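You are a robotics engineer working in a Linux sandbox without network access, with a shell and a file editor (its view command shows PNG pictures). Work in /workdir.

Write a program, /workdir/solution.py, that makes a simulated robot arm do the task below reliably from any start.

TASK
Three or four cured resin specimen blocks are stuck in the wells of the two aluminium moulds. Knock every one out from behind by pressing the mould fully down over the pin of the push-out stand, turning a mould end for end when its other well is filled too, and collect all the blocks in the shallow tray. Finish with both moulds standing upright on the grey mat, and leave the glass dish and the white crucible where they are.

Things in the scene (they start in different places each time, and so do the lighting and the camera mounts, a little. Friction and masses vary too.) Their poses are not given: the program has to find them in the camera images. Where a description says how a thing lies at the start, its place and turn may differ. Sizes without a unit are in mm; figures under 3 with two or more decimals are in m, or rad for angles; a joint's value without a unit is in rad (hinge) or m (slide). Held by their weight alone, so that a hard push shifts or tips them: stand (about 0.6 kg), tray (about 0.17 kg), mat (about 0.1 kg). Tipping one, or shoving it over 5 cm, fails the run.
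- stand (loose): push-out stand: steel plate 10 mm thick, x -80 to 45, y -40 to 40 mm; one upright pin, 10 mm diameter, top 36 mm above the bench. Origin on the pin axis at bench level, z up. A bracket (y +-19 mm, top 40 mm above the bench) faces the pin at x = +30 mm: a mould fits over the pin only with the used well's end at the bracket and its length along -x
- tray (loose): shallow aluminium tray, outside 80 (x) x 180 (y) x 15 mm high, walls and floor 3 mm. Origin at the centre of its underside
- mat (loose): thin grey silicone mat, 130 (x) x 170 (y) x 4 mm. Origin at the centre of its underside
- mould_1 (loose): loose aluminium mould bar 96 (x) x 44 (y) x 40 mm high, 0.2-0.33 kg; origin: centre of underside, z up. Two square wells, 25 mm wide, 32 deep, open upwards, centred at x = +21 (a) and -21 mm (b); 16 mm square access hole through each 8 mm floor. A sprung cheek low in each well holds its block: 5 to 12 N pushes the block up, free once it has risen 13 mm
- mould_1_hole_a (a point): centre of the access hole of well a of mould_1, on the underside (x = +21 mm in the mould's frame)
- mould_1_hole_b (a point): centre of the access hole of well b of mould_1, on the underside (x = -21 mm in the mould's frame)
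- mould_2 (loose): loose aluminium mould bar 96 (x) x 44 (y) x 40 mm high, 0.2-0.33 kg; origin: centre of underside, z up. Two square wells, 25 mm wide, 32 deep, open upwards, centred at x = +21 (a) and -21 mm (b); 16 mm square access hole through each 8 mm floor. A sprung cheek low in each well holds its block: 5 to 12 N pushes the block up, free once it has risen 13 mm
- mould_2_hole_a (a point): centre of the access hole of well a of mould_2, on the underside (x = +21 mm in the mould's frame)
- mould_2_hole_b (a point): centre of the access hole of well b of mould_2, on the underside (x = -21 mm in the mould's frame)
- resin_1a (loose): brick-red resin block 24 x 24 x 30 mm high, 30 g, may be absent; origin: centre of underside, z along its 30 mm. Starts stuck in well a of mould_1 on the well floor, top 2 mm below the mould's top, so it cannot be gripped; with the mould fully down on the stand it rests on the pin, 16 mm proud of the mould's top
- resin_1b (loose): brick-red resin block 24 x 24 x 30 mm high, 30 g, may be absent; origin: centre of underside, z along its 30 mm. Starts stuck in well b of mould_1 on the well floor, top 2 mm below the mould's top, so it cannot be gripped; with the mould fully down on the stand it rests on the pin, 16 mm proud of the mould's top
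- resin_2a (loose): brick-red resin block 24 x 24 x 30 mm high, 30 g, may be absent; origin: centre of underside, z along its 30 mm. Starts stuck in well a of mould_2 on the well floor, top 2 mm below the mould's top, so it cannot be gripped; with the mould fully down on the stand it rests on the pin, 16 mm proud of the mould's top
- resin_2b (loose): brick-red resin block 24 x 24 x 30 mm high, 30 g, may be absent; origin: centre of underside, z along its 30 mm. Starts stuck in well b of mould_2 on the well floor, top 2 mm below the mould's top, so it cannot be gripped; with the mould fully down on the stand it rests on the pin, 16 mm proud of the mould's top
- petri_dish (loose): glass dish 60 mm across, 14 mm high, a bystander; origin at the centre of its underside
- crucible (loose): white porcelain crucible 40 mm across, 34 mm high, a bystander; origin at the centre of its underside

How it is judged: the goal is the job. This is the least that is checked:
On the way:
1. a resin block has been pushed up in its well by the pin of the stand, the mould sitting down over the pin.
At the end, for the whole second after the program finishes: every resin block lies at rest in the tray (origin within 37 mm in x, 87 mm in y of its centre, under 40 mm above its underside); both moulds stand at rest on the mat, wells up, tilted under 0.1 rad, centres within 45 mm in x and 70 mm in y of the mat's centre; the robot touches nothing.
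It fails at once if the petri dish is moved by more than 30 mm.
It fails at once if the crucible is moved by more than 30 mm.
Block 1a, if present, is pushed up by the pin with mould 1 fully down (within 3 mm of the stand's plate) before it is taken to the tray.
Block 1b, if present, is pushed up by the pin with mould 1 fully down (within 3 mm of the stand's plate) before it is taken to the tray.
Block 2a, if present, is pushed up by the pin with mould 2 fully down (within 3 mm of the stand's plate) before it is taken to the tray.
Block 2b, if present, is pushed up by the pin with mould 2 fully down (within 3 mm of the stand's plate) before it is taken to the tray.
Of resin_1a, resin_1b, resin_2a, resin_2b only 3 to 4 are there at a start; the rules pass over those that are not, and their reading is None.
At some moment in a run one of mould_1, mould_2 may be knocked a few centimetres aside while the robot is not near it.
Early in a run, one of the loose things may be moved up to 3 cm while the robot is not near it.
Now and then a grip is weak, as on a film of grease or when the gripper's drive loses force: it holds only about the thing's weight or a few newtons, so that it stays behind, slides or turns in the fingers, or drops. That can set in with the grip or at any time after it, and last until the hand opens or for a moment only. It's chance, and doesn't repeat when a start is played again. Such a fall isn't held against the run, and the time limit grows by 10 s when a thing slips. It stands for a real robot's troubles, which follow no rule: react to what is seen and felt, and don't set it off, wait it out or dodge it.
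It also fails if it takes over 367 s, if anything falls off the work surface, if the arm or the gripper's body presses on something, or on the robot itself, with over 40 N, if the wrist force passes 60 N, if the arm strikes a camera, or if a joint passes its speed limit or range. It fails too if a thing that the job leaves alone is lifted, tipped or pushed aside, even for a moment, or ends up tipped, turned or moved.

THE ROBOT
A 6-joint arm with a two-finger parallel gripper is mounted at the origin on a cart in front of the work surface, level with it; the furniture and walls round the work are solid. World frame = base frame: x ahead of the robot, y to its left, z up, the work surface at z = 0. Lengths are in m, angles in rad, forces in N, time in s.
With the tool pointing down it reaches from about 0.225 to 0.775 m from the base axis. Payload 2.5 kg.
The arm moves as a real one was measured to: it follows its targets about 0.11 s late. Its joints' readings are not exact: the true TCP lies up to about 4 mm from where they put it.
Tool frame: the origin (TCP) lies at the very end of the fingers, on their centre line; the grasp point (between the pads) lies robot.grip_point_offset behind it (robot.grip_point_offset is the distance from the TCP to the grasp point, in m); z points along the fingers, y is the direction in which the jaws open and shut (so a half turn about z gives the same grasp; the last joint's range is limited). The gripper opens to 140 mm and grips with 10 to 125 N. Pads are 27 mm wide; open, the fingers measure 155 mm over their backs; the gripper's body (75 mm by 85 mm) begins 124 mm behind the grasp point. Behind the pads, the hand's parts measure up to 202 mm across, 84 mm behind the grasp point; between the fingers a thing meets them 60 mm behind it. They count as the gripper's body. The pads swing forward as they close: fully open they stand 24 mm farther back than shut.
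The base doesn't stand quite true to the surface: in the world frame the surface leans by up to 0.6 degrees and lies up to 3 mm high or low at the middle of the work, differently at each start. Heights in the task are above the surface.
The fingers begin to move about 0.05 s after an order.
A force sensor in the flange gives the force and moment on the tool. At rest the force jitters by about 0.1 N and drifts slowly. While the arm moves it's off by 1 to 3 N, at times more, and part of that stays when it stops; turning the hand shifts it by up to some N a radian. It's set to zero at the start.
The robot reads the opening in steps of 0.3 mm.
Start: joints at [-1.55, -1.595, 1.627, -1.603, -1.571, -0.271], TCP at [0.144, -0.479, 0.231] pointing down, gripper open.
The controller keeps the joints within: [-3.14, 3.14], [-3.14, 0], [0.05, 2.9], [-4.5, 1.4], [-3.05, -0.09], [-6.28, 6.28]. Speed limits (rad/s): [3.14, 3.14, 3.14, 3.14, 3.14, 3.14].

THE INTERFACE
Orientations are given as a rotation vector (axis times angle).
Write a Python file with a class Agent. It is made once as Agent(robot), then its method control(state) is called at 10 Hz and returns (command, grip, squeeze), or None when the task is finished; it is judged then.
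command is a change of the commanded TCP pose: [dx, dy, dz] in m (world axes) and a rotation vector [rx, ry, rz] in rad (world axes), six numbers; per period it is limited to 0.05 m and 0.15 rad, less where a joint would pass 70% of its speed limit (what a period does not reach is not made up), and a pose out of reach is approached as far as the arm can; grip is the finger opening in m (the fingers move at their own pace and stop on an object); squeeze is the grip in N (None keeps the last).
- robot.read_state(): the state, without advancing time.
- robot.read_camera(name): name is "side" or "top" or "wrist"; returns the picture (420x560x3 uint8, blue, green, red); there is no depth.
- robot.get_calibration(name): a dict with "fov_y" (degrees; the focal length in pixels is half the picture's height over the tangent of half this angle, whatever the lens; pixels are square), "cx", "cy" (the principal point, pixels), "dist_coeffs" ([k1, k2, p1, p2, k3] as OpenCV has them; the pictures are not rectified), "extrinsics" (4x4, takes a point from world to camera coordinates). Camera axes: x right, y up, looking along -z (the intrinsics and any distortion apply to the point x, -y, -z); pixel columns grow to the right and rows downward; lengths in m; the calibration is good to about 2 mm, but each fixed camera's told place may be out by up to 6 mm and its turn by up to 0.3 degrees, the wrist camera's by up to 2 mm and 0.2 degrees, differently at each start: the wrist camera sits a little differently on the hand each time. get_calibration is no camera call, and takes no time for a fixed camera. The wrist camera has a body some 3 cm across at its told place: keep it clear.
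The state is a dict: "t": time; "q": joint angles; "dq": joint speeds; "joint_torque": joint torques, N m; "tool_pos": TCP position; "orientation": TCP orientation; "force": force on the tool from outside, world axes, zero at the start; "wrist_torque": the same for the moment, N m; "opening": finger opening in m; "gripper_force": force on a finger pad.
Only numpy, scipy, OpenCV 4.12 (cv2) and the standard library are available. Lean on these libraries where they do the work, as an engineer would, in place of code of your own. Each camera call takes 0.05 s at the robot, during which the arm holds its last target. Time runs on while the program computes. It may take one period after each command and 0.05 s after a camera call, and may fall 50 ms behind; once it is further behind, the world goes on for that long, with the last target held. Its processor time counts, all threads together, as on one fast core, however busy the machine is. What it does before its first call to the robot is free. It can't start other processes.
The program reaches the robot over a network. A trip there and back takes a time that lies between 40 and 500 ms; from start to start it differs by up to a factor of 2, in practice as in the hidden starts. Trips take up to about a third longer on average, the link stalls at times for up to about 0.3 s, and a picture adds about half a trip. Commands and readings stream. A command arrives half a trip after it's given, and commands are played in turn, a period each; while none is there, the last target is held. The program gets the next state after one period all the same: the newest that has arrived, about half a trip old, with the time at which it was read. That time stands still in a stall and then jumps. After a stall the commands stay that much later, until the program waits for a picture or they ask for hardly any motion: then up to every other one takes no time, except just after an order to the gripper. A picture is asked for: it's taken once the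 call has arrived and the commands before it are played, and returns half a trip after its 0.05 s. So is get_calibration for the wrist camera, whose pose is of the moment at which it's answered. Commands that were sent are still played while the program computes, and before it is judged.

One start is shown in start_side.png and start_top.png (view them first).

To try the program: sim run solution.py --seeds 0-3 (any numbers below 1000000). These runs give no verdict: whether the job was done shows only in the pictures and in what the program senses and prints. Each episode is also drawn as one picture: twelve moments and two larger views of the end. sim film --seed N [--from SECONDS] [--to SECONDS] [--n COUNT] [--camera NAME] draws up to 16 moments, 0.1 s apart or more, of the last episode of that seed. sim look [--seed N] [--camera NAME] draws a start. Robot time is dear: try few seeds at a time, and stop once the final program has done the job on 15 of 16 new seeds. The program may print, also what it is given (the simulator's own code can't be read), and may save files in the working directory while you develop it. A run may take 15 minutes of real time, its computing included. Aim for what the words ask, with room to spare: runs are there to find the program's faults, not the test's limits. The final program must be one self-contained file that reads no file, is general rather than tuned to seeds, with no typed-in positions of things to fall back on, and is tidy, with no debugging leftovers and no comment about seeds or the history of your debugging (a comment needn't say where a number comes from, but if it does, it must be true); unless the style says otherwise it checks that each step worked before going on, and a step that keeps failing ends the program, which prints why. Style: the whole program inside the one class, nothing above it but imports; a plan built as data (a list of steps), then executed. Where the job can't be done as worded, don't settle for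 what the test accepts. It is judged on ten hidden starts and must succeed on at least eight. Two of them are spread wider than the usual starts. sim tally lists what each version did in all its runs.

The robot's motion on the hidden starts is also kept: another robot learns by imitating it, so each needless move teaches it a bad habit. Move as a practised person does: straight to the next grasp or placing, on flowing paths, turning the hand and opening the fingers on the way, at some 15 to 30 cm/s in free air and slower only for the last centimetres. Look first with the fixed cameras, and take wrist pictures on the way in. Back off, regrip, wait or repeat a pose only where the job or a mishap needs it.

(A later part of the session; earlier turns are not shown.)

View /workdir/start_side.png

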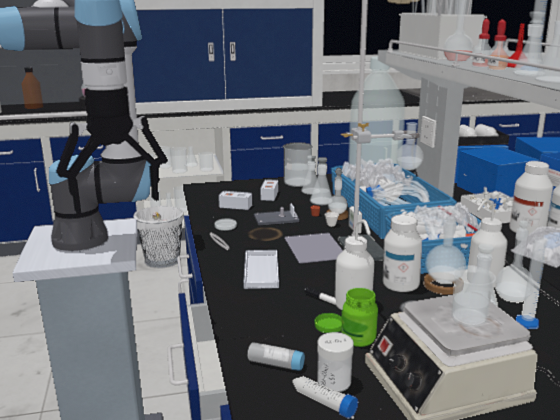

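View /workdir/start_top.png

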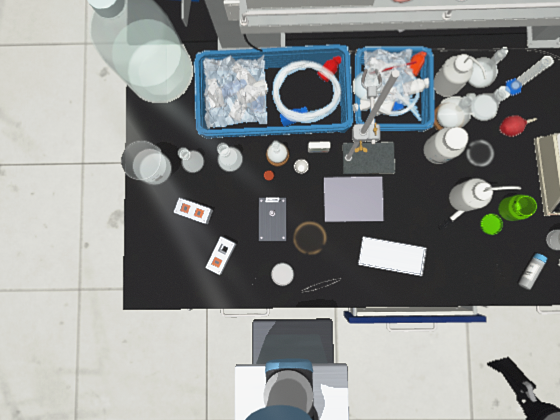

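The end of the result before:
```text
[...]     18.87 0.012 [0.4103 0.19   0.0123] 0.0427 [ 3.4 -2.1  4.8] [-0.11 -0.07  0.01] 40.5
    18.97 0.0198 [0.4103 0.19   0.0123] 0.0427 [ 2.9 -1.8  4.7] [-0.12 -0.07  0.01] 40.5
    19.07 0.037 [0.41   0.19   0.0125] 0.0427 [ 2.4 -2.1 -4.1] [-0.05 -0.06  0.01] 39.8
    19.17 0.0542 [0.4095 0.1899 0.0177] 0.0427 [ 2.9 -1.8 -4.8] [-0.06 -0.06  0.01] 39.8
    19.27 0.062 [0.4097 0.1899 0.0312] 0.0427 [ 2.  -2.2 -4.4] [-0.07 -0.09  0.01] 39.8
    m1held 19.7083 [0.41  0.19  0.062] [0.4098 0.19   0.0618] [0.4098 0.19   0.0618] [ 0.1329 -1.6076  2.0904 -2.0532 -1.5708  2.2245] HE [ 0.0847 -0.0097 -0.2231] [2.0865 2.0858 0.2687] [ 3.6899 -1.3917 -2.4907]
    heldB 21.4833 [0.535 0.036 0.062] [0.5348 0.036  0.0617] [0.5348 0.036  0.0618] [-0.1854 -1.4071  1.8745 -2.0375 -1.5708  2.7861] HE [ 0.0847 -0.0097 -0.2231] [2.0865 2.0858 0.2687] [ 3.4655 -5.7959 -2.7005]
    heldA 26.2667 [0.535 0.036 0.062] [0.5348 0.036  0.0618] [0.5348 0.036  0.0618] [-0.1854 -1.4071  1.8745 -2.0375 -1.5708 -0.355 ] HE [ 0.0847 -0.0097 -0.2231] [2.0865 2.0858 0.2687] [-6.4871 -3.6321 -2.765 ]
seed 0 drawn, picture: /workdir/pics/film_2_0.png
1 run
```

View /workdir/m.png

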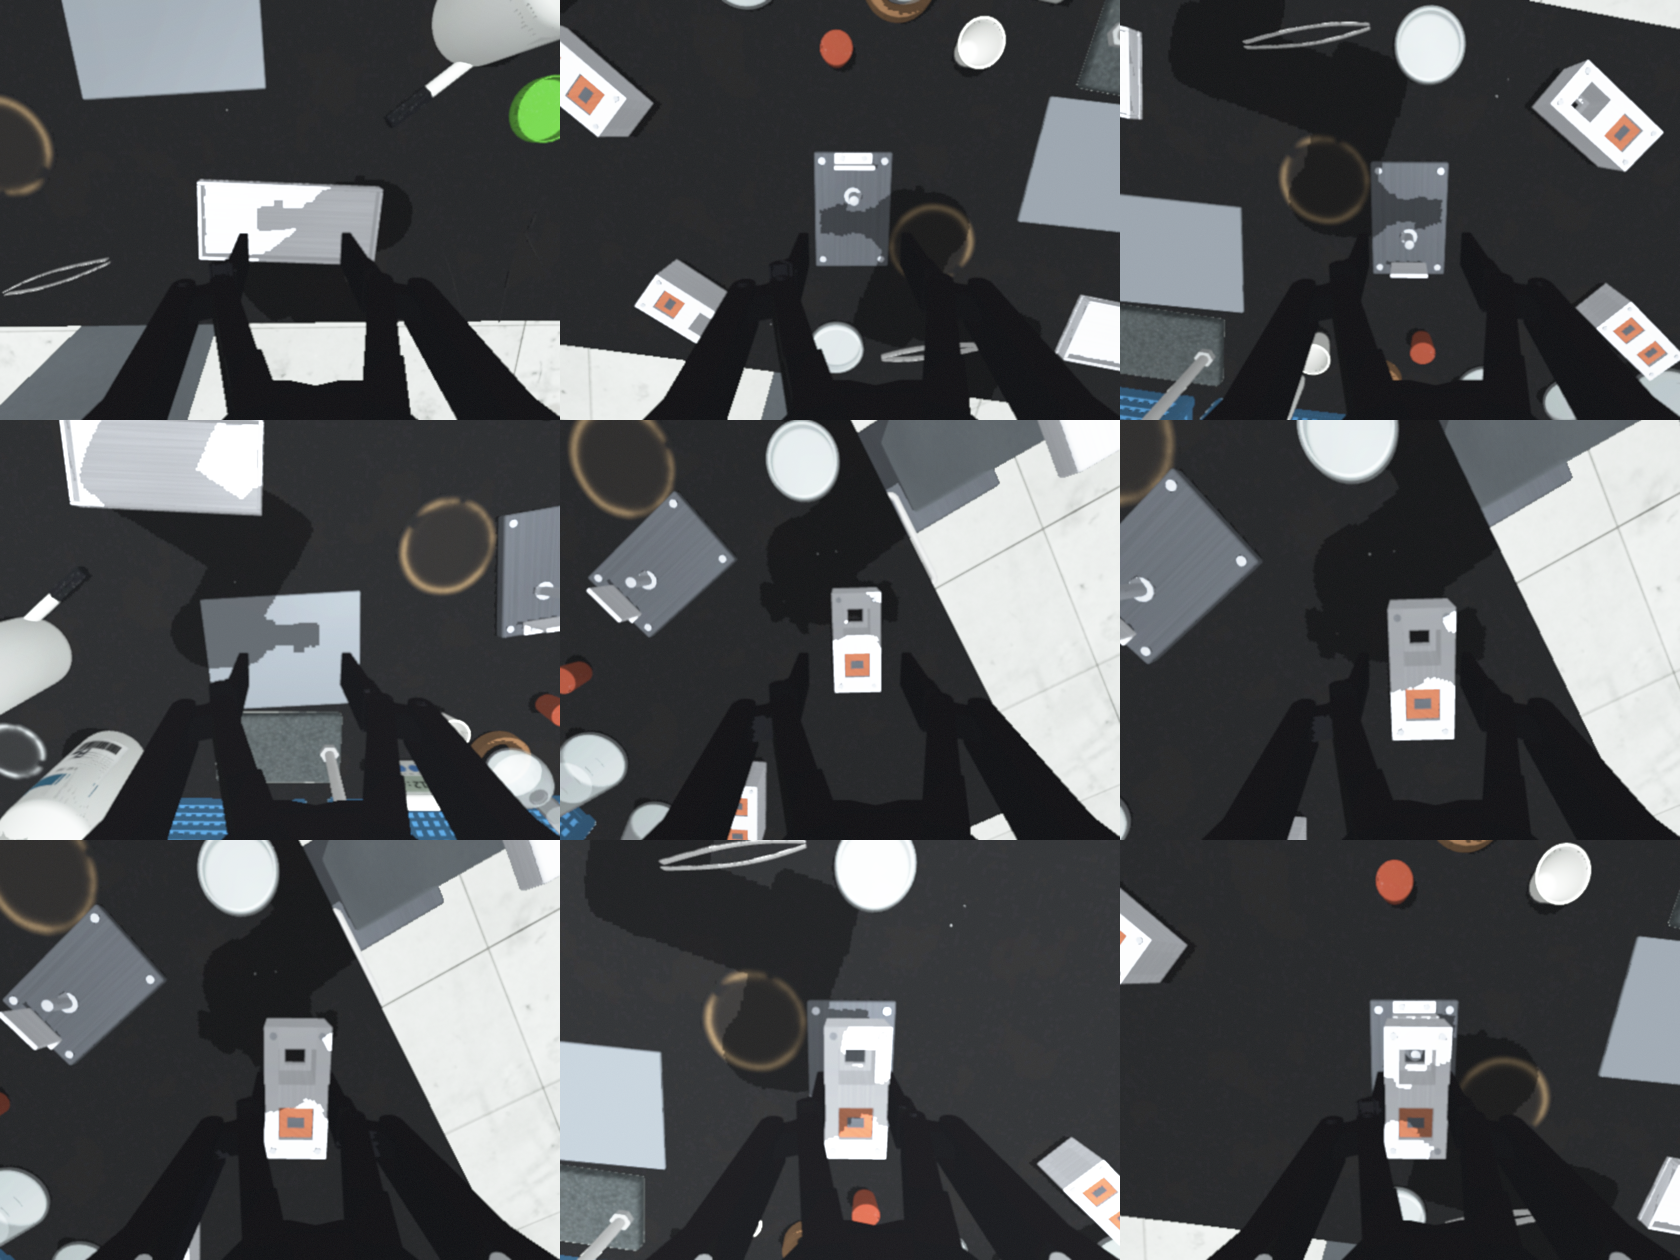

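```bash
cd /workdir; python3 -c "
import cv2,numpy as np
ims=[cv2.resize(cv2.imread(f'dev/{n}_wrist.png')[140:330,230:360],None,fx=4,fy=4,interpolation=cv2.INTER_CUBIC) for n in 'standA standB m1 m1held heldB heldA'.split()]
cv2.imwrite('m.png',np.vstack([np.hstack(ims[i:i+3]) for i in (0,3)]))
ims=[cv2.imread(f'dev/{n}.png') for n in 'standA_top mat_top heldB_top standA_side mat_side heldB_side'.split()]
cv2.imwrite('m2.png',np.vstack([np.hstack(ims[i:i+3]) for i in (0,3)]))
cv2.imwrite('m3.png',cv2.resize(cv2.imread('start_side.png')[0:300,180:560],None,fx=4,fy=4,interpolation=cv2.INTER_CUBIC))
"
```

View /workdir/m.png

View /workdir/m2.png

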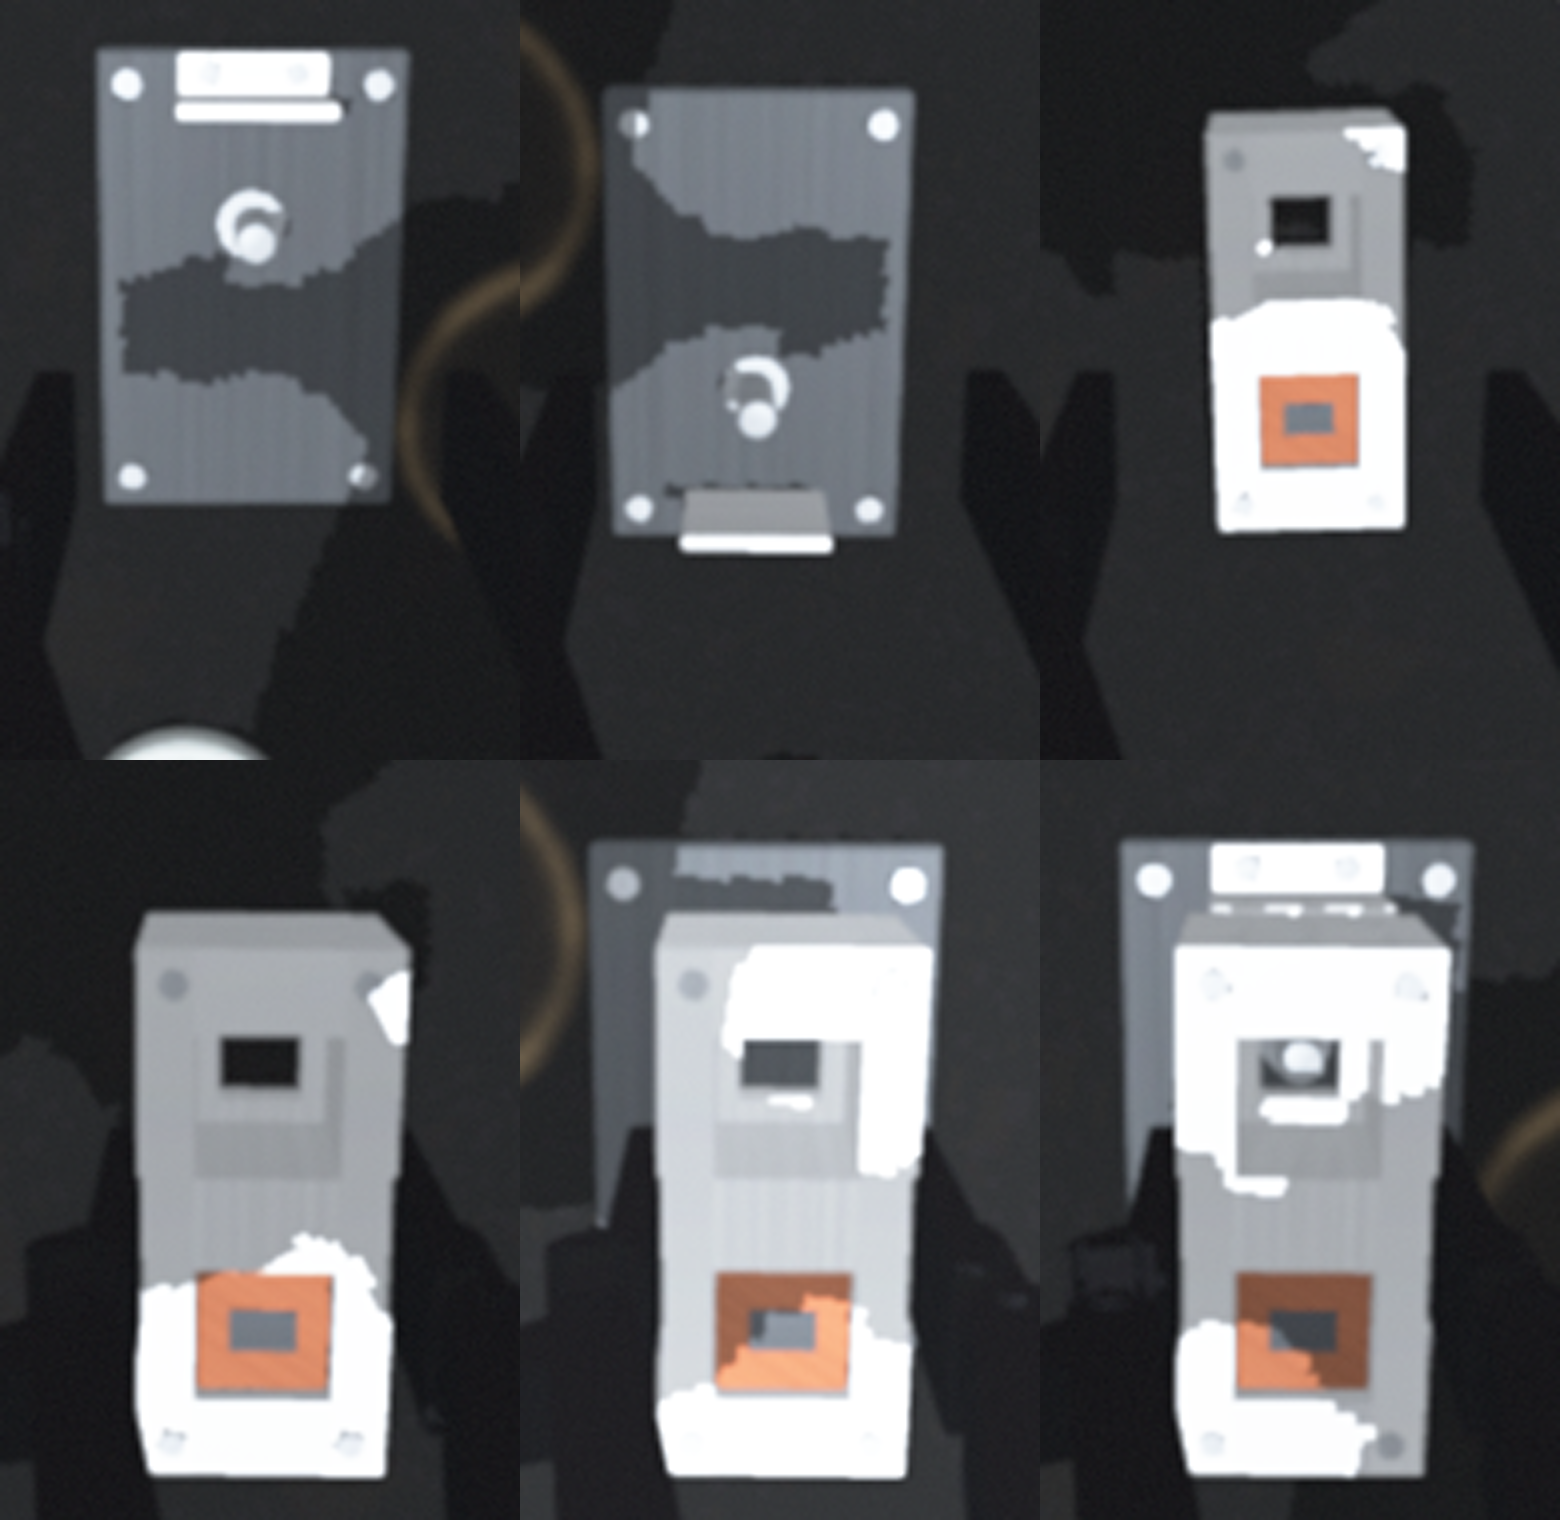

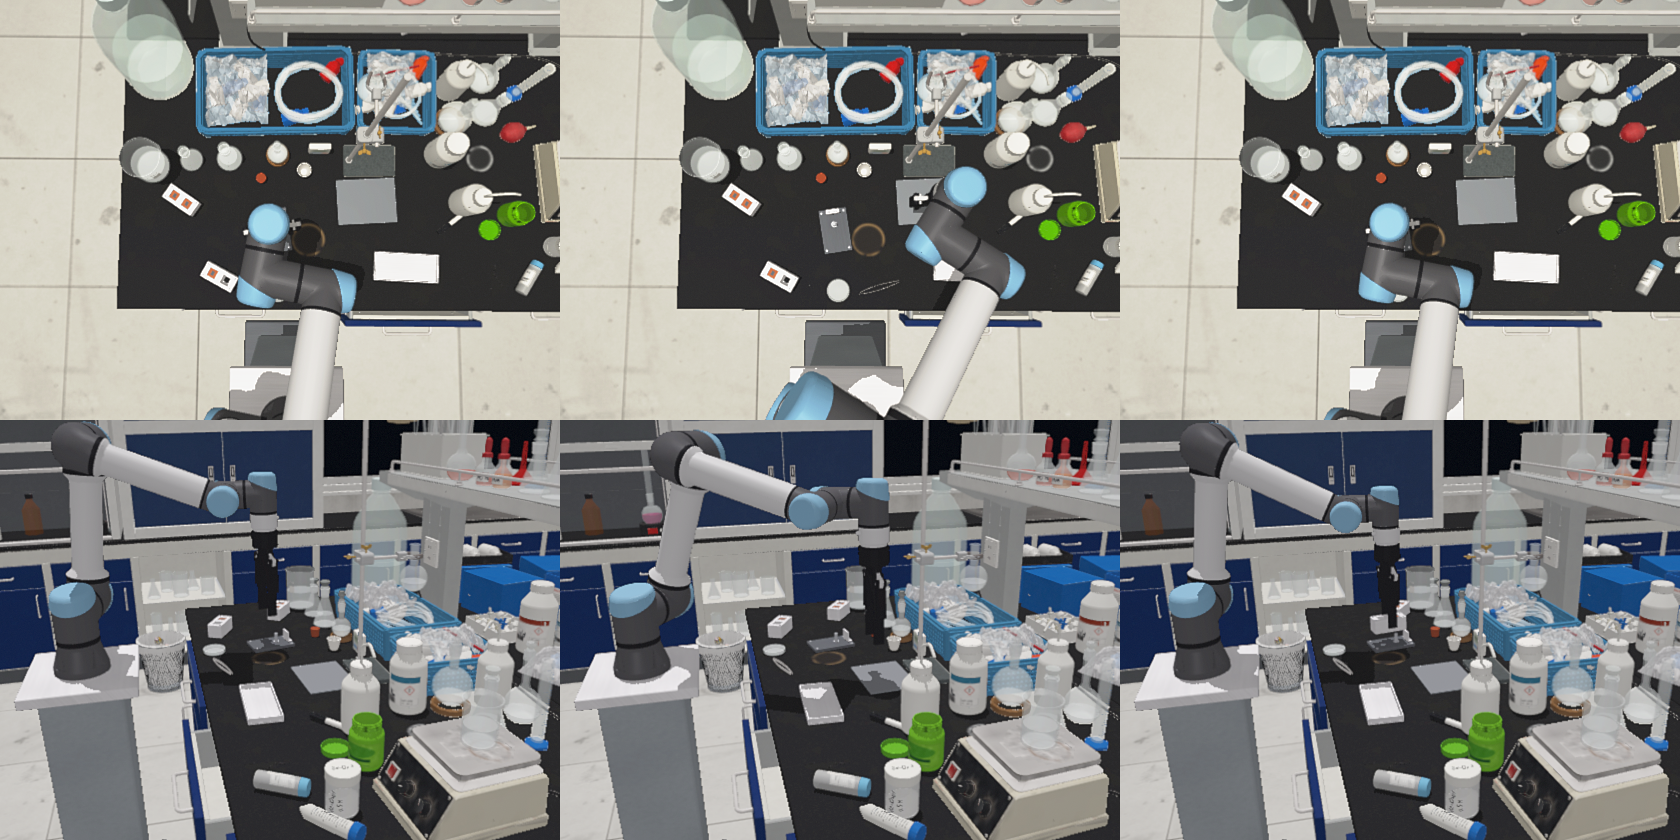

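```bash
cd /workdir; cat > dev/vis.py <<'E'
import itertools
from types import SimpleNamespace

import cv2
import numpy as np
from scipy.optimize import least_squares
from scipy.spatial.transform import Rotation


class Agent:
    BOX = {
        "mould": ((-0.048, -0.022, 0.0), (0.048, 0.022, 0.040)),
        "stand": ((-0.080, -0.040, 0.0), (0.045, 0.040, 0.010)),
        "tray": ((-0.040, -0.090, 0.0), (0.040, 0.090, 0.015)),
        "mat": ((-0.065, -0.085, 0.0), (0.065, 0.085, 0.004)),
        "block": ((-0.012, -0.012, 0.0), (0.012, 0.012, 0.030)),
    }
    @staticmethod
    def frame(xyz=(0, 0, 0), yaw=0.0, pitch=0.0, roll=0.0):
        pose = np.eye(4)
        pose[:3, :3] = Rotation.from_euler("ZYX", [yaw, pitch, roll]).as_matrix()
        pose[:3, 3] = xyz
        return pose

    @staticmethod
    def apply(pose, points):
        return np.asarray(points, float) @ pose[:3, :3].T + pose[:3, 3]

    @staticmethod
    def yaw_of(pose):
        return np.arctan2(pose[1, 0], pose[0, 0])

    def corners(self, kind):
        return np.array(list(itertools.product(*zip(*self.BOX[kind]))))

    def make_view(self, picture, calibration, extrinsics):
        focal = picture.shape[0] / 2 / np.tan(np.radians(calibration["fov_y"]) / 2)
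        lens = np.array([[focal, 0, calibration["cx"]], [0, focal, calibration["cy"]], [0, 0, 1]])
        colour = cv2.undistort(picture, lens, np.asarray(calibration["dist_coeffs"], float)).astype(np.float32)
        blue, green, red = cv2.split(colour)
        free = np.zeros(picture.shape[:2], np.uint8)
        free[4:-4, 4:-4] = 1
        return SimpleNamespace(
            colour=colour, grey=(blue + green + red) / 3, red=255 * np.maximum(red - blue, 0) / (red + 20), free=free,
            matrix=lens @ (np.diag([1, -1, -1, 1]) @ extrinsics)[:3], eye=np.linalg.inv(extrinsics)[:3, 3])

    @staticmethod
    def project(view, points):
        rays = np.asarray(points) @ view.matrix[:, :3].T + view.matrix[:, 3]
        return rays[..., :2] / np.maximum(rays[..., 2:], 1e-3)

    @staticmethod
    def sample(image, pixels):
        pixels = np.atleast_2d(pixels).astype(np.float32)
        return cv2.remap(image, pixels.reshape(len(pixels), -1, 2), None, cv2.INTER_LINEAR).reshape(pixels.shape[:-1] + image.shape[2:])

    def hide(self, view, points, margin=2):
        hull = cv2.convexHull(np.rint(self.project(view, points)).astype(np.int32))
        cv2.fillConvexPoly(view.free, hull, 0)
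        cv2.polylines(view.free, [hull], True, 0, 2 * margin)

    def hide_hand(self, view, tool, opening):
        gap = opening / 2
        tip = -self.pad_setback(opening)
        sections = [(0.0135, gap, gap + 0.008, tip), (0.0135, gap, gap + 0.020, tip - 0.038), (0.015, gap, gap + 0.032, tip - 0.050),
                    (0.020, 0.008, 0.070, -0.140)]
        for side in (1, -1):
            for pair in zip(sections, sections[1:]):
                self.hide(view, self.apply(tool, [(x, side * y, z) for half, *span, z in pair for x in (half, -half) for y in span]))
        self.hide(view, self.apply(tool, list(itertools.product((-0.038, 0.038), (-0.045, 0.045), (-0.135, -0.170)))))

    @staticmethod
    def pad_setback(opening):
        return 0.1 * (1 - np.sqrt(1 - (opening / 0.2 - 0.05) ** 2))

    def edges(self, view, kind, pose):
        """The box's visible edges as (start, end, lies on the outline), in its own frame."""
        low, high = np.array(self.BOX[kind])
        eye = self.apply(np.linalg.inv(pose), view.eye)
        facing = (eye < low, eye > high)
        found = []
        for along in range(3):
            u, v = (along + 1) % 3, (along + 2) % 3
            for i, j in itertools.product((0, 1), repeat=2):
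                faces = int(facing[i][u]) + int(facing[j][v])
                if faces and high[along] - low[along] > 0.02:
                    start = low.copy()
                    start[u], start[v] = (low, high)[i][u], (low, high)[j][v]
                    end = start.copy()
                    end[along] = high[along]
                    found.append((start, end, faces == 1))
        return found

    def outline(self, view, kind, pose, spacing):
        """Points along the outline (box frame), with their inward normals in the picture, edge by edge."""
        centre = self.project(view, self.apply(pose, np.mean(self.BOX[kind], axis=0)))
        result = []
        for start, end, outer in self.edges(view, kind, pose):
            a, b = self.project(view, self.apply(pose, [start, end]))
            length = np.linalg.norm(b - a)
            count = int((length - 3) / spacing)
            if outer and count:
                normal = np.array([a[1] - b[1], b[0] - a[0]]) / length
                share = (1.5 + (length - 3) * (np.arange(count) + 0.5) / count) / length
                result.append((start + share[:, None] * (end - start), normal * np.sign(normal @ (centre - a))))
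        return result

    def plan_view(self, view, centre, half, step):
        """The view warped onto the level plane through centre: columns along x, rows along y."""
        size = np.rint(2 * np.asarray(half) / step).astype(int) + 1
        origin = np.asarray(centre) - [*((size - 1) / 2 * step), 0]
        to_picture = view.matrix @ np.array([[step, 0, origin[0]], [0, step, origin[1]], [0, 0, origin[2]], [0, 0, 1]])
        warp = lambda image: cv2.warpPerspective(image, to_picture, tuple(size), flags=cv2.INTER_LINEAR | cv2.WARP_INVERSE_MAP)
        return warp, SimpleNamespace(matrix=np.linalg.inv(to_picture) @ view.matrix, eye=view.eye, origin=origin)

    def search(self, view, kind, guess, half, turns, count=1, either=False, step=0.002):
        """The best matches of the box's outline, slid within +-half of guess and turned by each of turns."""
        middle = self.apply(guess, np.mean(self.BOX[kind], axis=0))
        margin = int(np.linalg.norm(np.ptp(self.BOX[kind], axis=0)) / 2 / step) + 12
        warp, plan = self.plan_view(view, middle, np.asarray(half) * np.ones(2) + margin * step, step)
        level = cv2.GaussianBlur(warp(np.log(cv2.blur(view.grey, (2, 2)) + 10)), (0, 0), 0.9)
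        gx, gy = (cv2.Sobel(level, cv2.CV_32F, *order, scale=1 / (8 * (0.04 if either else 0.12))) for order in ((1, 0), (0, 1)))
        hidden = cv2.erode(warp(view.free), None) == 0
        rows, cols = np.array(level.shape) - 2 * margin
        best, best_turn = np.zeros((rows, cols), np.float32), np.zeros((rows, cols))
        for turn in turns:
            pose = self.frame(middle, turn) @ self.frame(-middle) @ guess
            total, samples = np.zeros_like(best), 0
            for points, (nx, ny) in self.outline(plan, kind, pose, 4):
                across = cv2.addWeighted(gx, nx, gy, ny, 0)
                match = np.clip((np.abs(across) if either else across) - 1.5 * np.abs(cv2.addWeighted(gx, ny, gy, -nx, 0)), 0, 1)
                match[hidden] = 0.3
                offsets = self.project(plan, self.apply(pose, points)) - self.project(plan, middle)
                for col, row in np.clip(np.rint(offsets).astype(int) + margin, 0, 2 * margin):
                    total += match[row:row + rows, col:col + cols]
                samples += len(points)
            total /= samples
            best_turn[total > best] = turn
            best = np.maximum(best, total)
        found = []
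        for _ in range(count):
            _, score, _, (col, row) = cv2.minMaxLoc(best)
            place = plan.origin + step * np.array([col + margin, row + margin, 0])
            found.append((self.frame(place, best_turn[row, col]) @ self.frame(-middle) @ guess,score))
            cv2.circle(best, (col, row), int(min(half*np.ones(2)) / 4 / step) if np.isscalar(half) else int(0.03 / step), 0, -1)
        return found

    def fit(self, view, kind, guess, slack, either=False, ranges=(5, 3, 2)):
        """Fit the box's outline to the picture's edges. slack: expected error of guess in its own x, y, z, yaw, pitch, roll.
        Returns the pose and the share of its unhidden outline that lies on an edge."""
        image = view.red if kind == "block" else view.grey
        middle = self.frame(np.mean(self.BOX[kind], axis=0))
        slack = np.asarray(slack, float)
        moved = lambda x: guess @ middle @ self.frame(x[:3] * slack[:3], *(x[3:] * slack[3:])) @ np.linalg.inv(middle)
        x = np.zeros(6)
        for reach in ranges:
            pose = moved(x)
            outline = self.outline(view, kind, pose, 2)
            if not outline:
                return guess, 0.0
            points = np.concatenate([p for p, _ in outline])
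            normals = np.concatenate([np.tile(n, (len(p), 1)) for p, n in outline])
            pixels = self.project(view, self.apply(pose, points))
            free = self.sample(view.free, pixels[None])[0] > 0
            if free.sum() < 12:
                return guess, 0.0
            points, normals, pixels = points[free], normals[free], pixels[free]
            offsets = np.arange(-reach - 1.5, reach + 1.6, 0.25)
            profile = self.sample(image, pixels[:, None] + offsets[:, None] * normals[:, None])
            rise = profile[:, 8:] - profile[:, :-8]
            contrast = rise / (profile[:, 8:] + profile[:, :-8] + 20)
            if either:
                rise, contrast = np.abs(rise), np.abs(contrast)
            offsets = offsets[4:-4]
            peak = np.zeros(rise.shape, bool)
            peak[:, 2:-2] = ((rise[:, 1:-1] >= rise[:, :-2]) & (rise[:, 1:-1] >= rise[:, 2:]))[:, 1:-1]
            merit = np.where(peak & (contrast > (0.04 if either else 0.08)), np.minimum(contrast, 0.3) * np.exp(-0.5 * (offsets / reach) ** 2), 0)
            pick = merit.argmax(1)
            good = merit.max(1) > 0
            if good.sum() < 8:
                return guess, 0.0
            near = np.clip(pick[:, None] + np.arange(-4, 5), 0, len(offsets) - 1)
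            weight = np.take_along_axis(rise, near, 1)
            weight = np.maximum(weight - 0.6 * weight[:, 4:5], 1e-6)
            target = pixels + normals * ((weight * offsets[near]).sum(1) / weight.sum(1))[:, None]
            points, normals, target = points[good], normals[good], target[good]
            error = lambda x: ((self.project(view, self.apply(moved(x), points)) - target) * normals).sum(1)
            scale = reach / 5
            robust = lambda e: e / np.sqrt(np.sqrt(1 + (e / scale) ** 2)) / (1 + (e / scale / 3) ** 2) ** 0.25
            x = least_squares(lambda x: np.concatenate([robust(error(x)), x]), x, method="lm", max_nfev=60, xtol=1e-3, ftol=1e-3).x
        return moved(x), float((np.abs(error(x)) < 0.7).sum() / free.sum())
E
cat > dev/t1.py <<'E'
import sys,pickle,time;sys.path.insert(0,'dev')
from vis import *
np.set_printoptions(precision=1,suppress=True,linewidth=170)
a=Agent()
def load(n):
    im,c,st=pickle.load(open(f'dev/{n}.pkl','rb'))
    v=a.make_view(im,c,c['extrinsics']); T=np.eye(4);T[:3,:3]=Rotation.from_rotvec(st['orientation']).as_matrix();T[:3,3]=st['tool_pos']
    if 'wrist' in n:a.hide_hand(v,T,st['opening'])
    v.tool=T;return v
def pr(T): return str(T[:3,3]*1000)+str(Rotation.from_matrix(T[:3,:3]).as_euler('ZYX',degrees=True))
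def draw(v,items):
    o=v.colour.astype('u1').copy();o[v.free==0]+=np.array([40,0,0],'u1');o=cv2.resize(o,None,fx=2,fy=2)
    for k,T in items:
        for s,e,_ in a.edges(v,k,T):
            p=np.rint((a.project(v,a.apply(T,[s,e]))*2+.5)*16).astype(int);cv2.line(o,tuple(p[0]),tuple(p[1]),(0,255,0),1,cv2.LINE_AA,4)
    return o
if __name__=='__main__':
  v=load('p0_top');it=[];W={}
  for k in('mould','stand','tray','mat'):
    t=time.time()
    r=a.search(v,k,a.frame((0.5,0,0)),(0.27,0.6),np.radians(np.arange(-90,90,5)),4,step=0.003);print(k,time.time()-t)
    for T,s in r:
        t=time.time();T2,su=a.fit(v,k,T,(.005,.005,.002,.1,1e-4,1e-4),ranges=(3,2));print('  ',pr(T),round(s,2),pr(T2),round(su,2),round(time.time()-t,3))
        if su>.7:it.append((k,T2));W.setdefault(k,[]).append(T2)
  outs=[draw(v,it)]
  m=min(W['mould'],key=lambda T:T[0,3])
  for n,k,g in(('tray','tray',W['tray'][0]),('standA','stand',W['stand'][0]),('standB','stand',W['stand'][0]),('mat','mat',W['mat'][0]),('m1','mould',m),('m1low','mould',m),('heldA','stand',W['stand'][0]),('heldB','stand',W['stand'][0])):
    v=load(n+'_wrist');it=[]
    if 'held' in n:
        M,su=a.fit(v,'mould',v.tool@a.frame((0,0,.012),0,0,np.pi),(.01,.003,.01,.01,.2,.01));print(' inhand',pr(np.linalg.inv(v.tool@a.frame(roll=np.pi))@M),su);it.append(('mould',M))
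        a.hide(v,a.apply(M,a.corners('mould')))
    t=time.time();T,s=a.search(v,k,a.frame((.02,-.02,0))@g,0.045,np.radians(np.arange(-20,21,4)))[0];t1=time.time()
    T2,su=a.fit(v,k,T,(.005,.005,.005,.1,.005,.005));print(n,pr(T),round(s,2),pr(T2),round(su,2),round(t1-t,3),round(time.time()-t1,3))
    if k=='mould':print('  ',pr(np.linalg.inv(v.tool@a.frame(roll=np.pi))@T2))
    outs.append(draw(v,it+[(k,T2)]))
  cv2.imwrite('m.png',cv2.resize(np.vstack([np.hstack(outs[i:i+3]) for i in(0,3,6)]),None,fx=.6,fy=.6,interpolation=cv2.INTER_AREA))
E
python3 dev/t1.py
```

View /workdir/m.png

```text
mould 0.054425716400146484
   [404. 189.   0.][60.  0.  0.] 1.0 [408.  192.3   0.1][61.4  0.  -0. ] 1.0 0.007
   [623. 303.   0.][60.  0.  0.] 1.0 [625.1 303.8   0.3][56.6  0.  -0. ] 0.98 0.005
   [293. -21.   0.][-90.   0.   0.] 0.72 [292.8 -24.3   0. ][-89.7   0.   -0. ] 0.4 0.005
   [293. -54.   0.][-90.   0.   0.] 0.67 [292.9 -61.1   0.1][-89.9   0.   -0. ] 0.5 0.005
stand 0.05597567558288574
   [553.7  39.    0. ][10.  0.  0.] 1.0 [557.3  38.8  -0.1][ 8.9 -0.  -0. ] 0.86 0.006
   [ 439.  -294.6    0. ][85.  0.  0.] 0.82 [ 438.2 -292.7    0.2][86.8  0.   0. ] 0.78 0.006
   [ 433.  -354.6    0. ][85.  0.  0.] 0.82 [ 435.1 -350.6    0. ][86.9 -0.   0. ] 0.78 0.006
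   [ 643.9 -271.5   -0. ][5. 0. 0.] 0.68 [ 643.5 -271.     0.1][ 3. -0.  0.] 0.51 0.005
tray 0.06315279006958008
   [ 434. -339.   -0.][-5.  0.  0.] 1.0 [ 435.8 -338.1    0.4][-3.  0. -0.] 1.0 0.007
   [563.  39.   0.][-80.   0.   0.] 0.65 [567.1  40.2  -0.2][-81.1  -0.    0. ] 0.56 0.005
   [515.  33.   0.][-80.   0.   0.] 0.64 [512.7  31.7  -0.2][-81.1  -0.   -0. ] 0.56 0.005
   [ 437. -309.    0.][0. 0. 0.] 0.62 [ 437.3 -309.     0.2][-2.7  0.  -0. ] 0.6 0.005
mat 0.06714844703674316
   [ 623. -231.   -0.][5. 0. 0.] 0.99 [ 625.8 -228.3    0. ][2.9 0.  0. ] 1.0 0.006
   [548.  -6.   0.][10.  0.  0.] 0.5 [549.5  -8.   -0.1][ 9.2  0.  -0. ] 0.33 0.008
   [ 647. -252.    0.][-90.   0.   0.] 0.48 [ 646.8 -247.6   -0.2][-87.3   0.    0. ] 0.45 0.006
   [530.  81.   0.][10.  0.  0.] 0.47 [531.5  80.7  -0.1][8.8 0.  0. ] 0.31 0.007
tray [ 430.8 -339.1    0.4][-3.  0. -0.] 0.82 [ 432.1 -336.9   -1.2][-2.2  0.   0. ] 0.79 0.009 0.014
standA [550.3  37.8  -0.1][ 8.9 -0.  -0. ] 0.98 [550.2  37.7  -3. ][ 9.6 -0.   0. ] 1.0 0.008 0.008
standB [556.3  41.8  -0.1][ 8.9 -0.  -0. ] 0.9 [555.   38.4  -2.8][9.5 0.1 0. ] 0.86 0.008 0.013
mat [ 622.8 -227.3    0. ][2.9 0.  0. ] 0.67 [ 623.7 -228.    -2.3][3.2 0.  0. ] 1.0 0.01 0.009
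m1 [403.  191.3   0.1][61.4  0.  -0. ] 1.0 [404.8 189.3   5.2][61.5 -0.   0. ] 0.85 0.008 0.011
   [  3.2  -4.2 -84.8][-178.6   -0.     0. ]
m1low [403.  189.3   0.1][61.4  0.  -0. ] 0.77 [404.7 189.6   4. ][61.7  0.   0. ] 1.0 0.008 0.009
   [ 2.9 -4.4 -8. ][-178.5    0.     0. ]
 inhand [  5.6  -0.4 -10.2][-0.1 -4.5  0. ] 0.7605633802816901
heldA [552.3  35.8  -0.1][ 8.9 -0.  -0. ] 0.66 [550.   37.2  -2.3][9.8 0.  0. ] 1.0 0.017 0.014
 inhand [ 3.8 -0.8 -6.6][-0.1 -1.5  0. ] 0.8405797101449275
heldB [554.1  43.   -0.1][12.9 -0.  -0. ] 0.57 [555.2  38.   -1.9][ 9.2 -0.   0. ] 0.98 0.014 0.014
```

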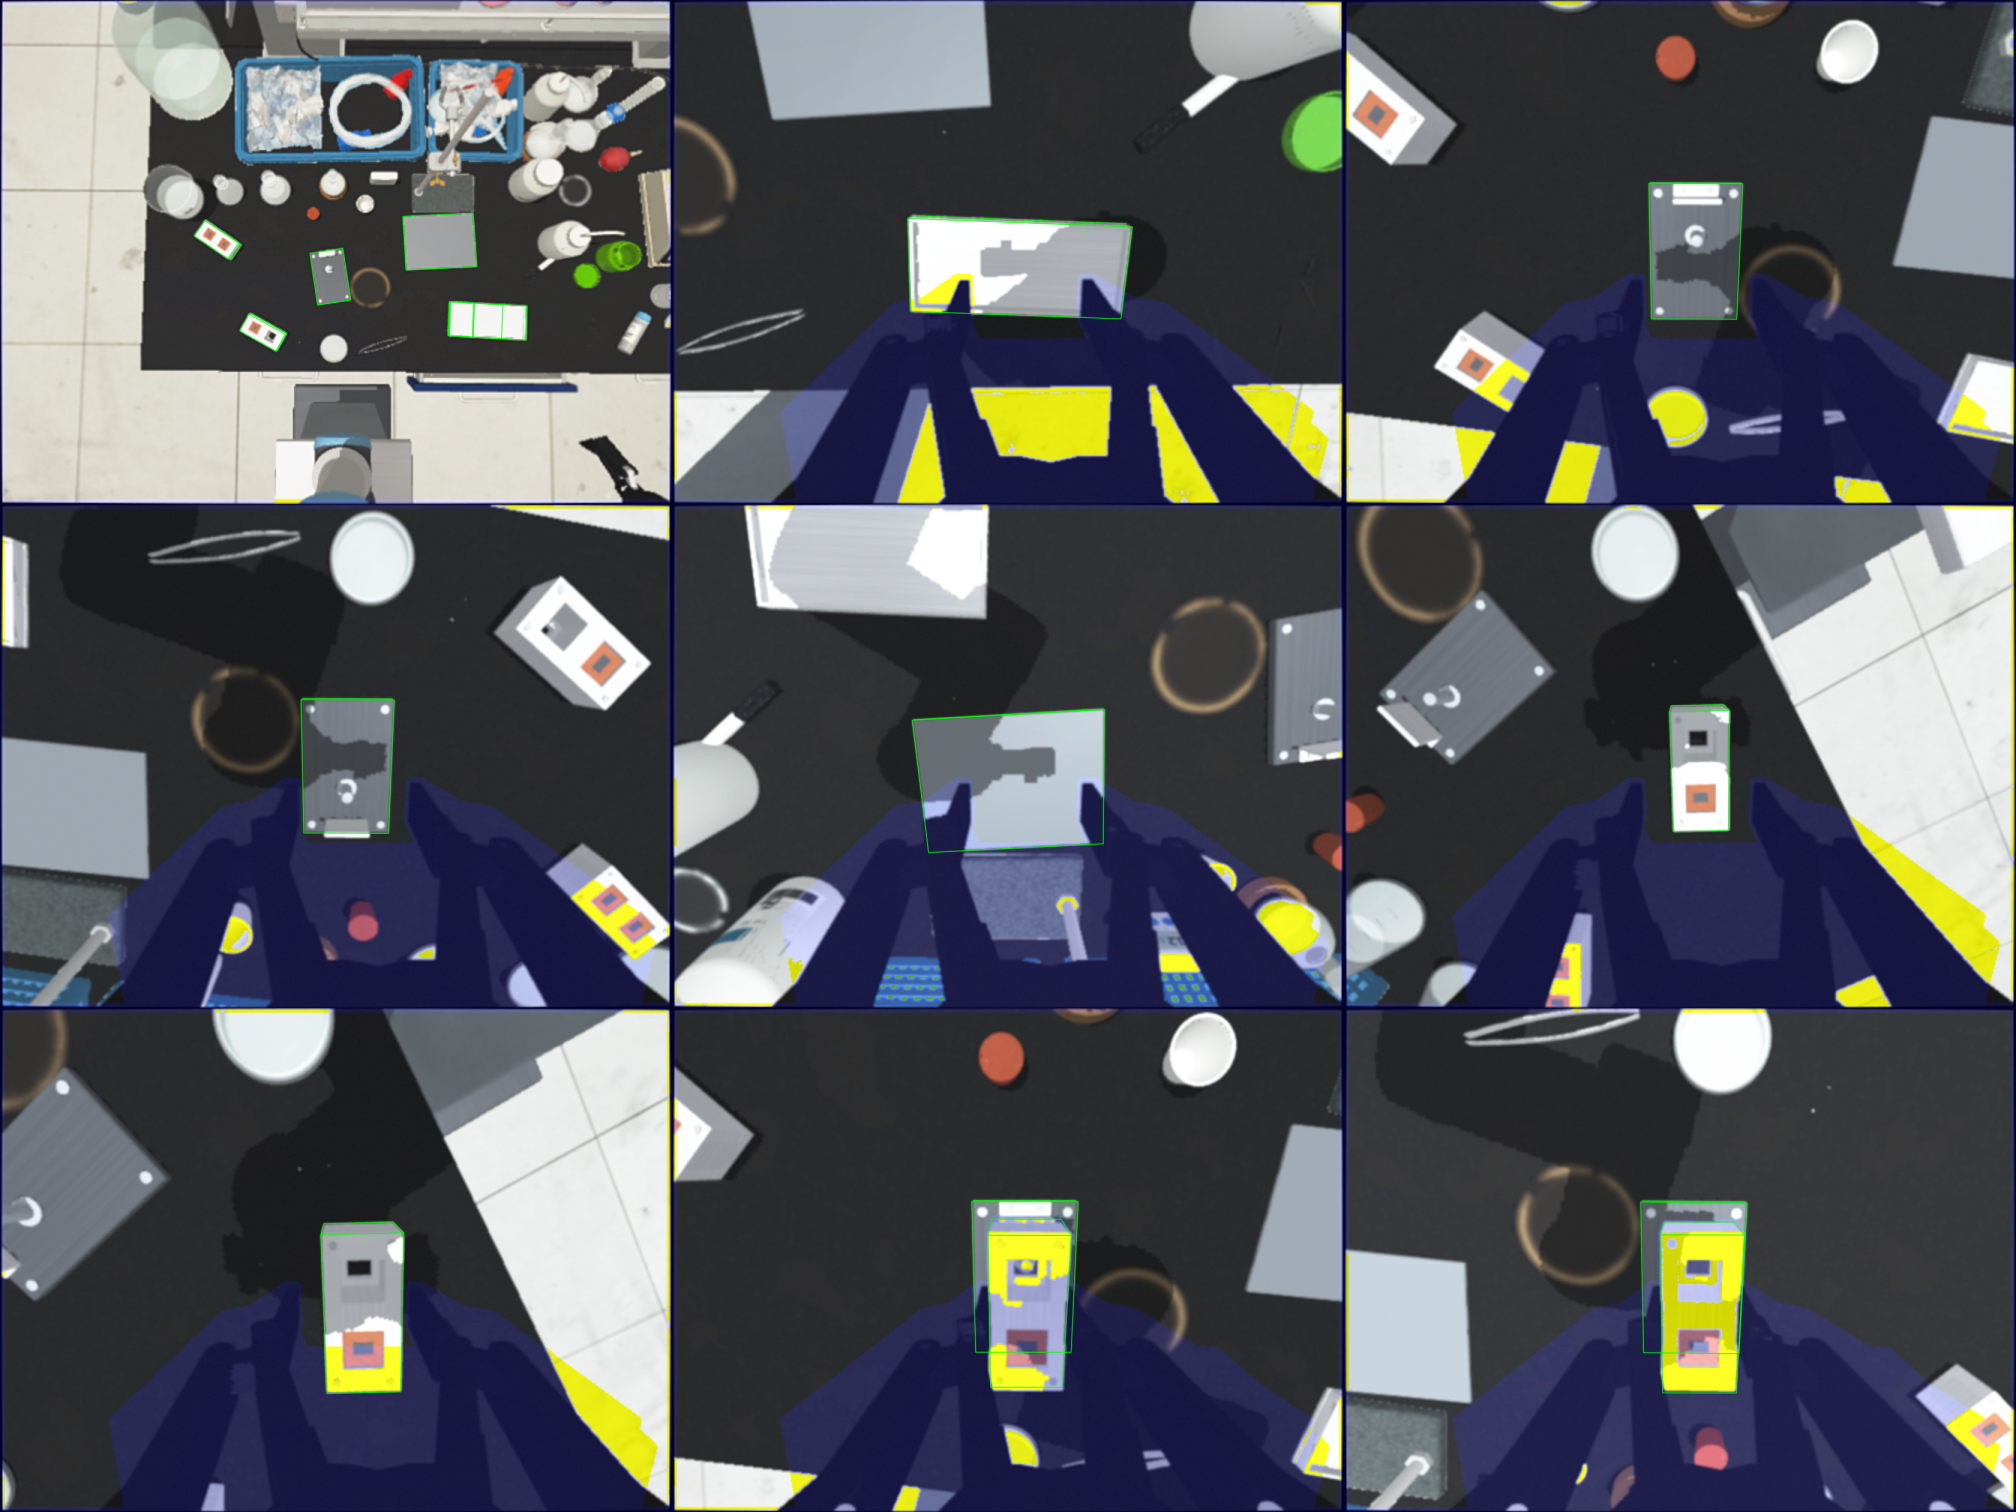

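```bash
cd /workdir; python3 - <<'E'
import cv2,numpy as np
np.set_printoptions(linewidth=200)
im=cv2.imread('dev/m1held_wrist.png')[...,1]
for r in (190,205,300,305,310): print(r,im[r,259:271],im[r,323:337])
print(im[174:184,290],im[314:324,290])
im=cv2.imread('dev/standA_wrist.png')[...,1]
for r in (170,180,190,250): print(r,im[r,250:261],im[r,324:337])
E
python3 - <<'E'
import re
s=open('/workdir/dev/vis.py').read()
s=s.replace("(0.015, gap, gap + 0.032, tip - 0.050),\n                    (0.020, 0.008, 0.070, -0.140)]","(0.0135, gap, gap + 0.032, tip - 0.050),\n                    (0.016, 0.012, 0.062, -0.140)]").replace("(-0.038, 0.038), (-0.045, 0.045), (-0.135, -0.170)","(-0.018, 0.018), (-0.045, 0.045), (-0.143, -0.170)")
s=s.replace("x = np.zeros(6)","x = np.zeros(7)").replace("*(x[3:] * slack[3:])","*(x[3:6] * slack[3:])").replace("* normals).sum(1)\n","* normals).sum(1) + self.BS * x[6] + self.B0\n").replace("        return moved(x), float","        self.bias=self.BS*x[6]+self.B0\n        return moved(x), float").replace("class Agent:\n","class Agent:\n    BS=0;B0=0;G=1\n")
s=s.replace("            weight = np.take_along_axis(rise, near, 1)","            lin=255*(profile/255)**self.G\n            weight = np.abs(np.take_along_axis(lin[:,8:]-lin[:,:-8], near, 1))")
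open('/workdir/dev/vis.py','w').write(s)
E
cat > dev/t2.py <<'E'
from t1 import *
for G,BS in((1,0),(1,.5),(2.2,0),(2.2,.5)):
  a.G=G;a.BS=BS;print('G',G,BS)
  for n,k,g in(('tray','tray',a.frame((.432,-.337,0),-.04)),('standA','stand',a.frame((.55,.038,0),.166)),('standB','stand',a.frame((.555,.038,0),.166)),('mat','mat',a.frame((.624,-.228,0),.055)),('m1','mould',a.frame((.405,.189,0.002),1.07)),('m1low','mould',a.frame((.405,.189,0.002),1.07))):
    v=load(n+'_wrist');T,su=a.fit(v,k,g,(.005,.005,.005,.1,.005,.005));print(n,pr(T),round(su,2),round(a.bias,2))
  for n in('m1held','heldA','heldB'):
    v=load(n+'_wrist');M,su=a.fit(v,'mould',v.tool@a.frame((0,0,.012),0,0,np.pi),(.01,.003,.01,.01,.2,.01));print(' inhand',pr(np.linalg.inv(v.tool@a.frame(roll=np.pi))@M),round(su,2),round(a.bias,2))
E
python3 dev/t2.py
```

```text
190 [ 27  26  28  38  84 138 167 171 171 170 171 171] [170 170 171 171 170 172 170 168 146  98  47  25  26  29]
205 [ 28  29  25  34  75 132 164 170 169 169 169 169] [168 184 237 255 255 255 255 255 218 103  39  40  43  43]
300 [ 22  22  20  24  97 211 255 255 254 254 254 254] [254 255 255 242 128  41  41  41  42  39  34  25  23  23]
305 [ 20  21  18  20  40 137 244 255 255 254 254 254] [254 255 255 211 100  40  39  43  43  44  42  36  32  32]
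310 [ 25  23  22  23  20  39 138 244 255 253 247 240] [255 255 250 172  74  42  41  44  42  41  42  42  44  43]
[ 25  26  28  61 115 151 157 156 154 155] [254 254 254 254 220 108  40  42  42  44]
170 [ 40  42  40  55  89 120 131 132 131 131 128] [120 117 120 122 124 120 111  85  53  42  43  42  42]
180 [ 41  41  39  52  87 115 129 132 130 129 129] [120 118 121 122 122 116  97  68  45  43  41  42  42]
190 [ 42  44  40  46  75 107 124 130 129 128 128] [117 119 120 121 121 110  83  51  38  35  37  34  33]
250 [ 43  42  43  41  45  68 101 119 125 123 123] [68 70 68 62 52 49 52 56 57 54 46 38 36]
G 1 0
tray [ 432.1 -336.9   -1.2][-2.2  0.   0. ] 0.79 0.0
standA [550.2  37.7  -3. ][ 9.6 -0.   0. ] 1.0 0.0
standB [555.   38.4  -2.8][9.5 0.1 0. ] 0.87 0.0
mat [ 623.7 -228.    -2.7][ 3.2  0.2 -0. ] 1.0 0.0
m1 [404.8 189.3   5.2][61.5 -0.   0. ] 0.84 0.0
m1low [404.7 189.7   3.4][61.7 -0.   0. ] 0.99 0.0
 inhand [ 3.6 -0.7 -9. ][-0.2 -0.8 -0.1] 1.0 0.0
 inhand [ 5.2 -0.1 -6.4][-0.6  0.7  0.1] 0.84 0.0
 inhand [ 4.  -1.  -8.4][-0.1 -4.  -0.1] 0.87 0.0
G 1 0.5
tray [ 432.1 -336.9   -1.2][-2.2  0.   0. ] 0.79 -0.01
standA [550.1  37.6  -3.3][ 9.6 -0.   0. ] 1.0 -0.04
standB [555.3  38.5  -4.3][9.5 0.1 0. ] 0.87 -0.18
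mat [ 623.3 -228.    -1.5][ 3.2  0.1 -0. ] 1.0 0.26
m1 [404.9 190.1   2.5][61.7 -0.   0. ] 0.99 -0.46
m1low [404.9 190.4   1.6][61.7 -0.1  0. ] 0.99 -0.49
 inhand [ 3.4 -0.7 -9.5][-0.2 -0.6 -0.1] 1.0 -0.14
 inhand [ 5.7 -0.1 -5.4][-0.5  0.   0. ] 0.83 0.31
 inhand [ 3.7 -0.9 -9.1][-0.1 -3.5 -0.1] 0.87 -0.19
G 2.2 0
tray [ 431.7 -336.9   -2.6][-2.2 -0.1  0. ] 0.8 0.0
standA [549.7  37.5  -5. ][9.6 0.  0. ] 1.0 0.0
standB [555.5  38.5  -4.9][9.6 0.1 0. ] 0.86 0.0
mat [ 624.2 -228.    -4.1][ 3.2  0.2 -0. ] 1.0 0.0
m1 [404.8 189.9   3.3][61.7 -0.   0. ] 1.0 0.0
m1low [404.8 190.2   2.1][61.7 -0.   0. ] 0.99 0.0
 inhand [  3.   -0.7 -10.2][-0.3 -0.4 -0.1] 1.0 0.0
 inhand [ 3.5 -0.4 -9.7][-0.3 -1.7 -0. ] 0.74 0.0
 inhand [ 3.6 -0.9 -9.4][-0.2 -3.3 -0. ] 0.88 0.0
G 2.2 0.5
tray [ 432.1 -336.9   -1.3][-2.2 -0.   0. ] 0.79 0.32
standA [549.9  37.5  -4.2][ 9.6 -0.   0. ] 1.0 0.11
standB [555.6  38.5  -5.2][9.6 0.1 0. ] 0.86 -0.03
mat [ 623.6 -228.    -2.2][ 3.2  0.1 -0. ] 1.0 0.4
m1 [405.  190.4   1.5][61.8 -0.   0. ] 0.99 -0.28
m1low [405.  190.5   1.2][61.7 -0.1  0. ] 1.0 -0.25
 inhand [  2.9  -0.7 -10.3][-0.3 -0.3 -0.1] 1.0 -0.05
 inhand [ 5.7 -0.1 -5.7][-0.6  0.4  0. ] 0.83 0.4
 inhand [ 3.3 -0.9 -9.8][-0.2 -3.  -0. ] 0.9 -0.12
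```

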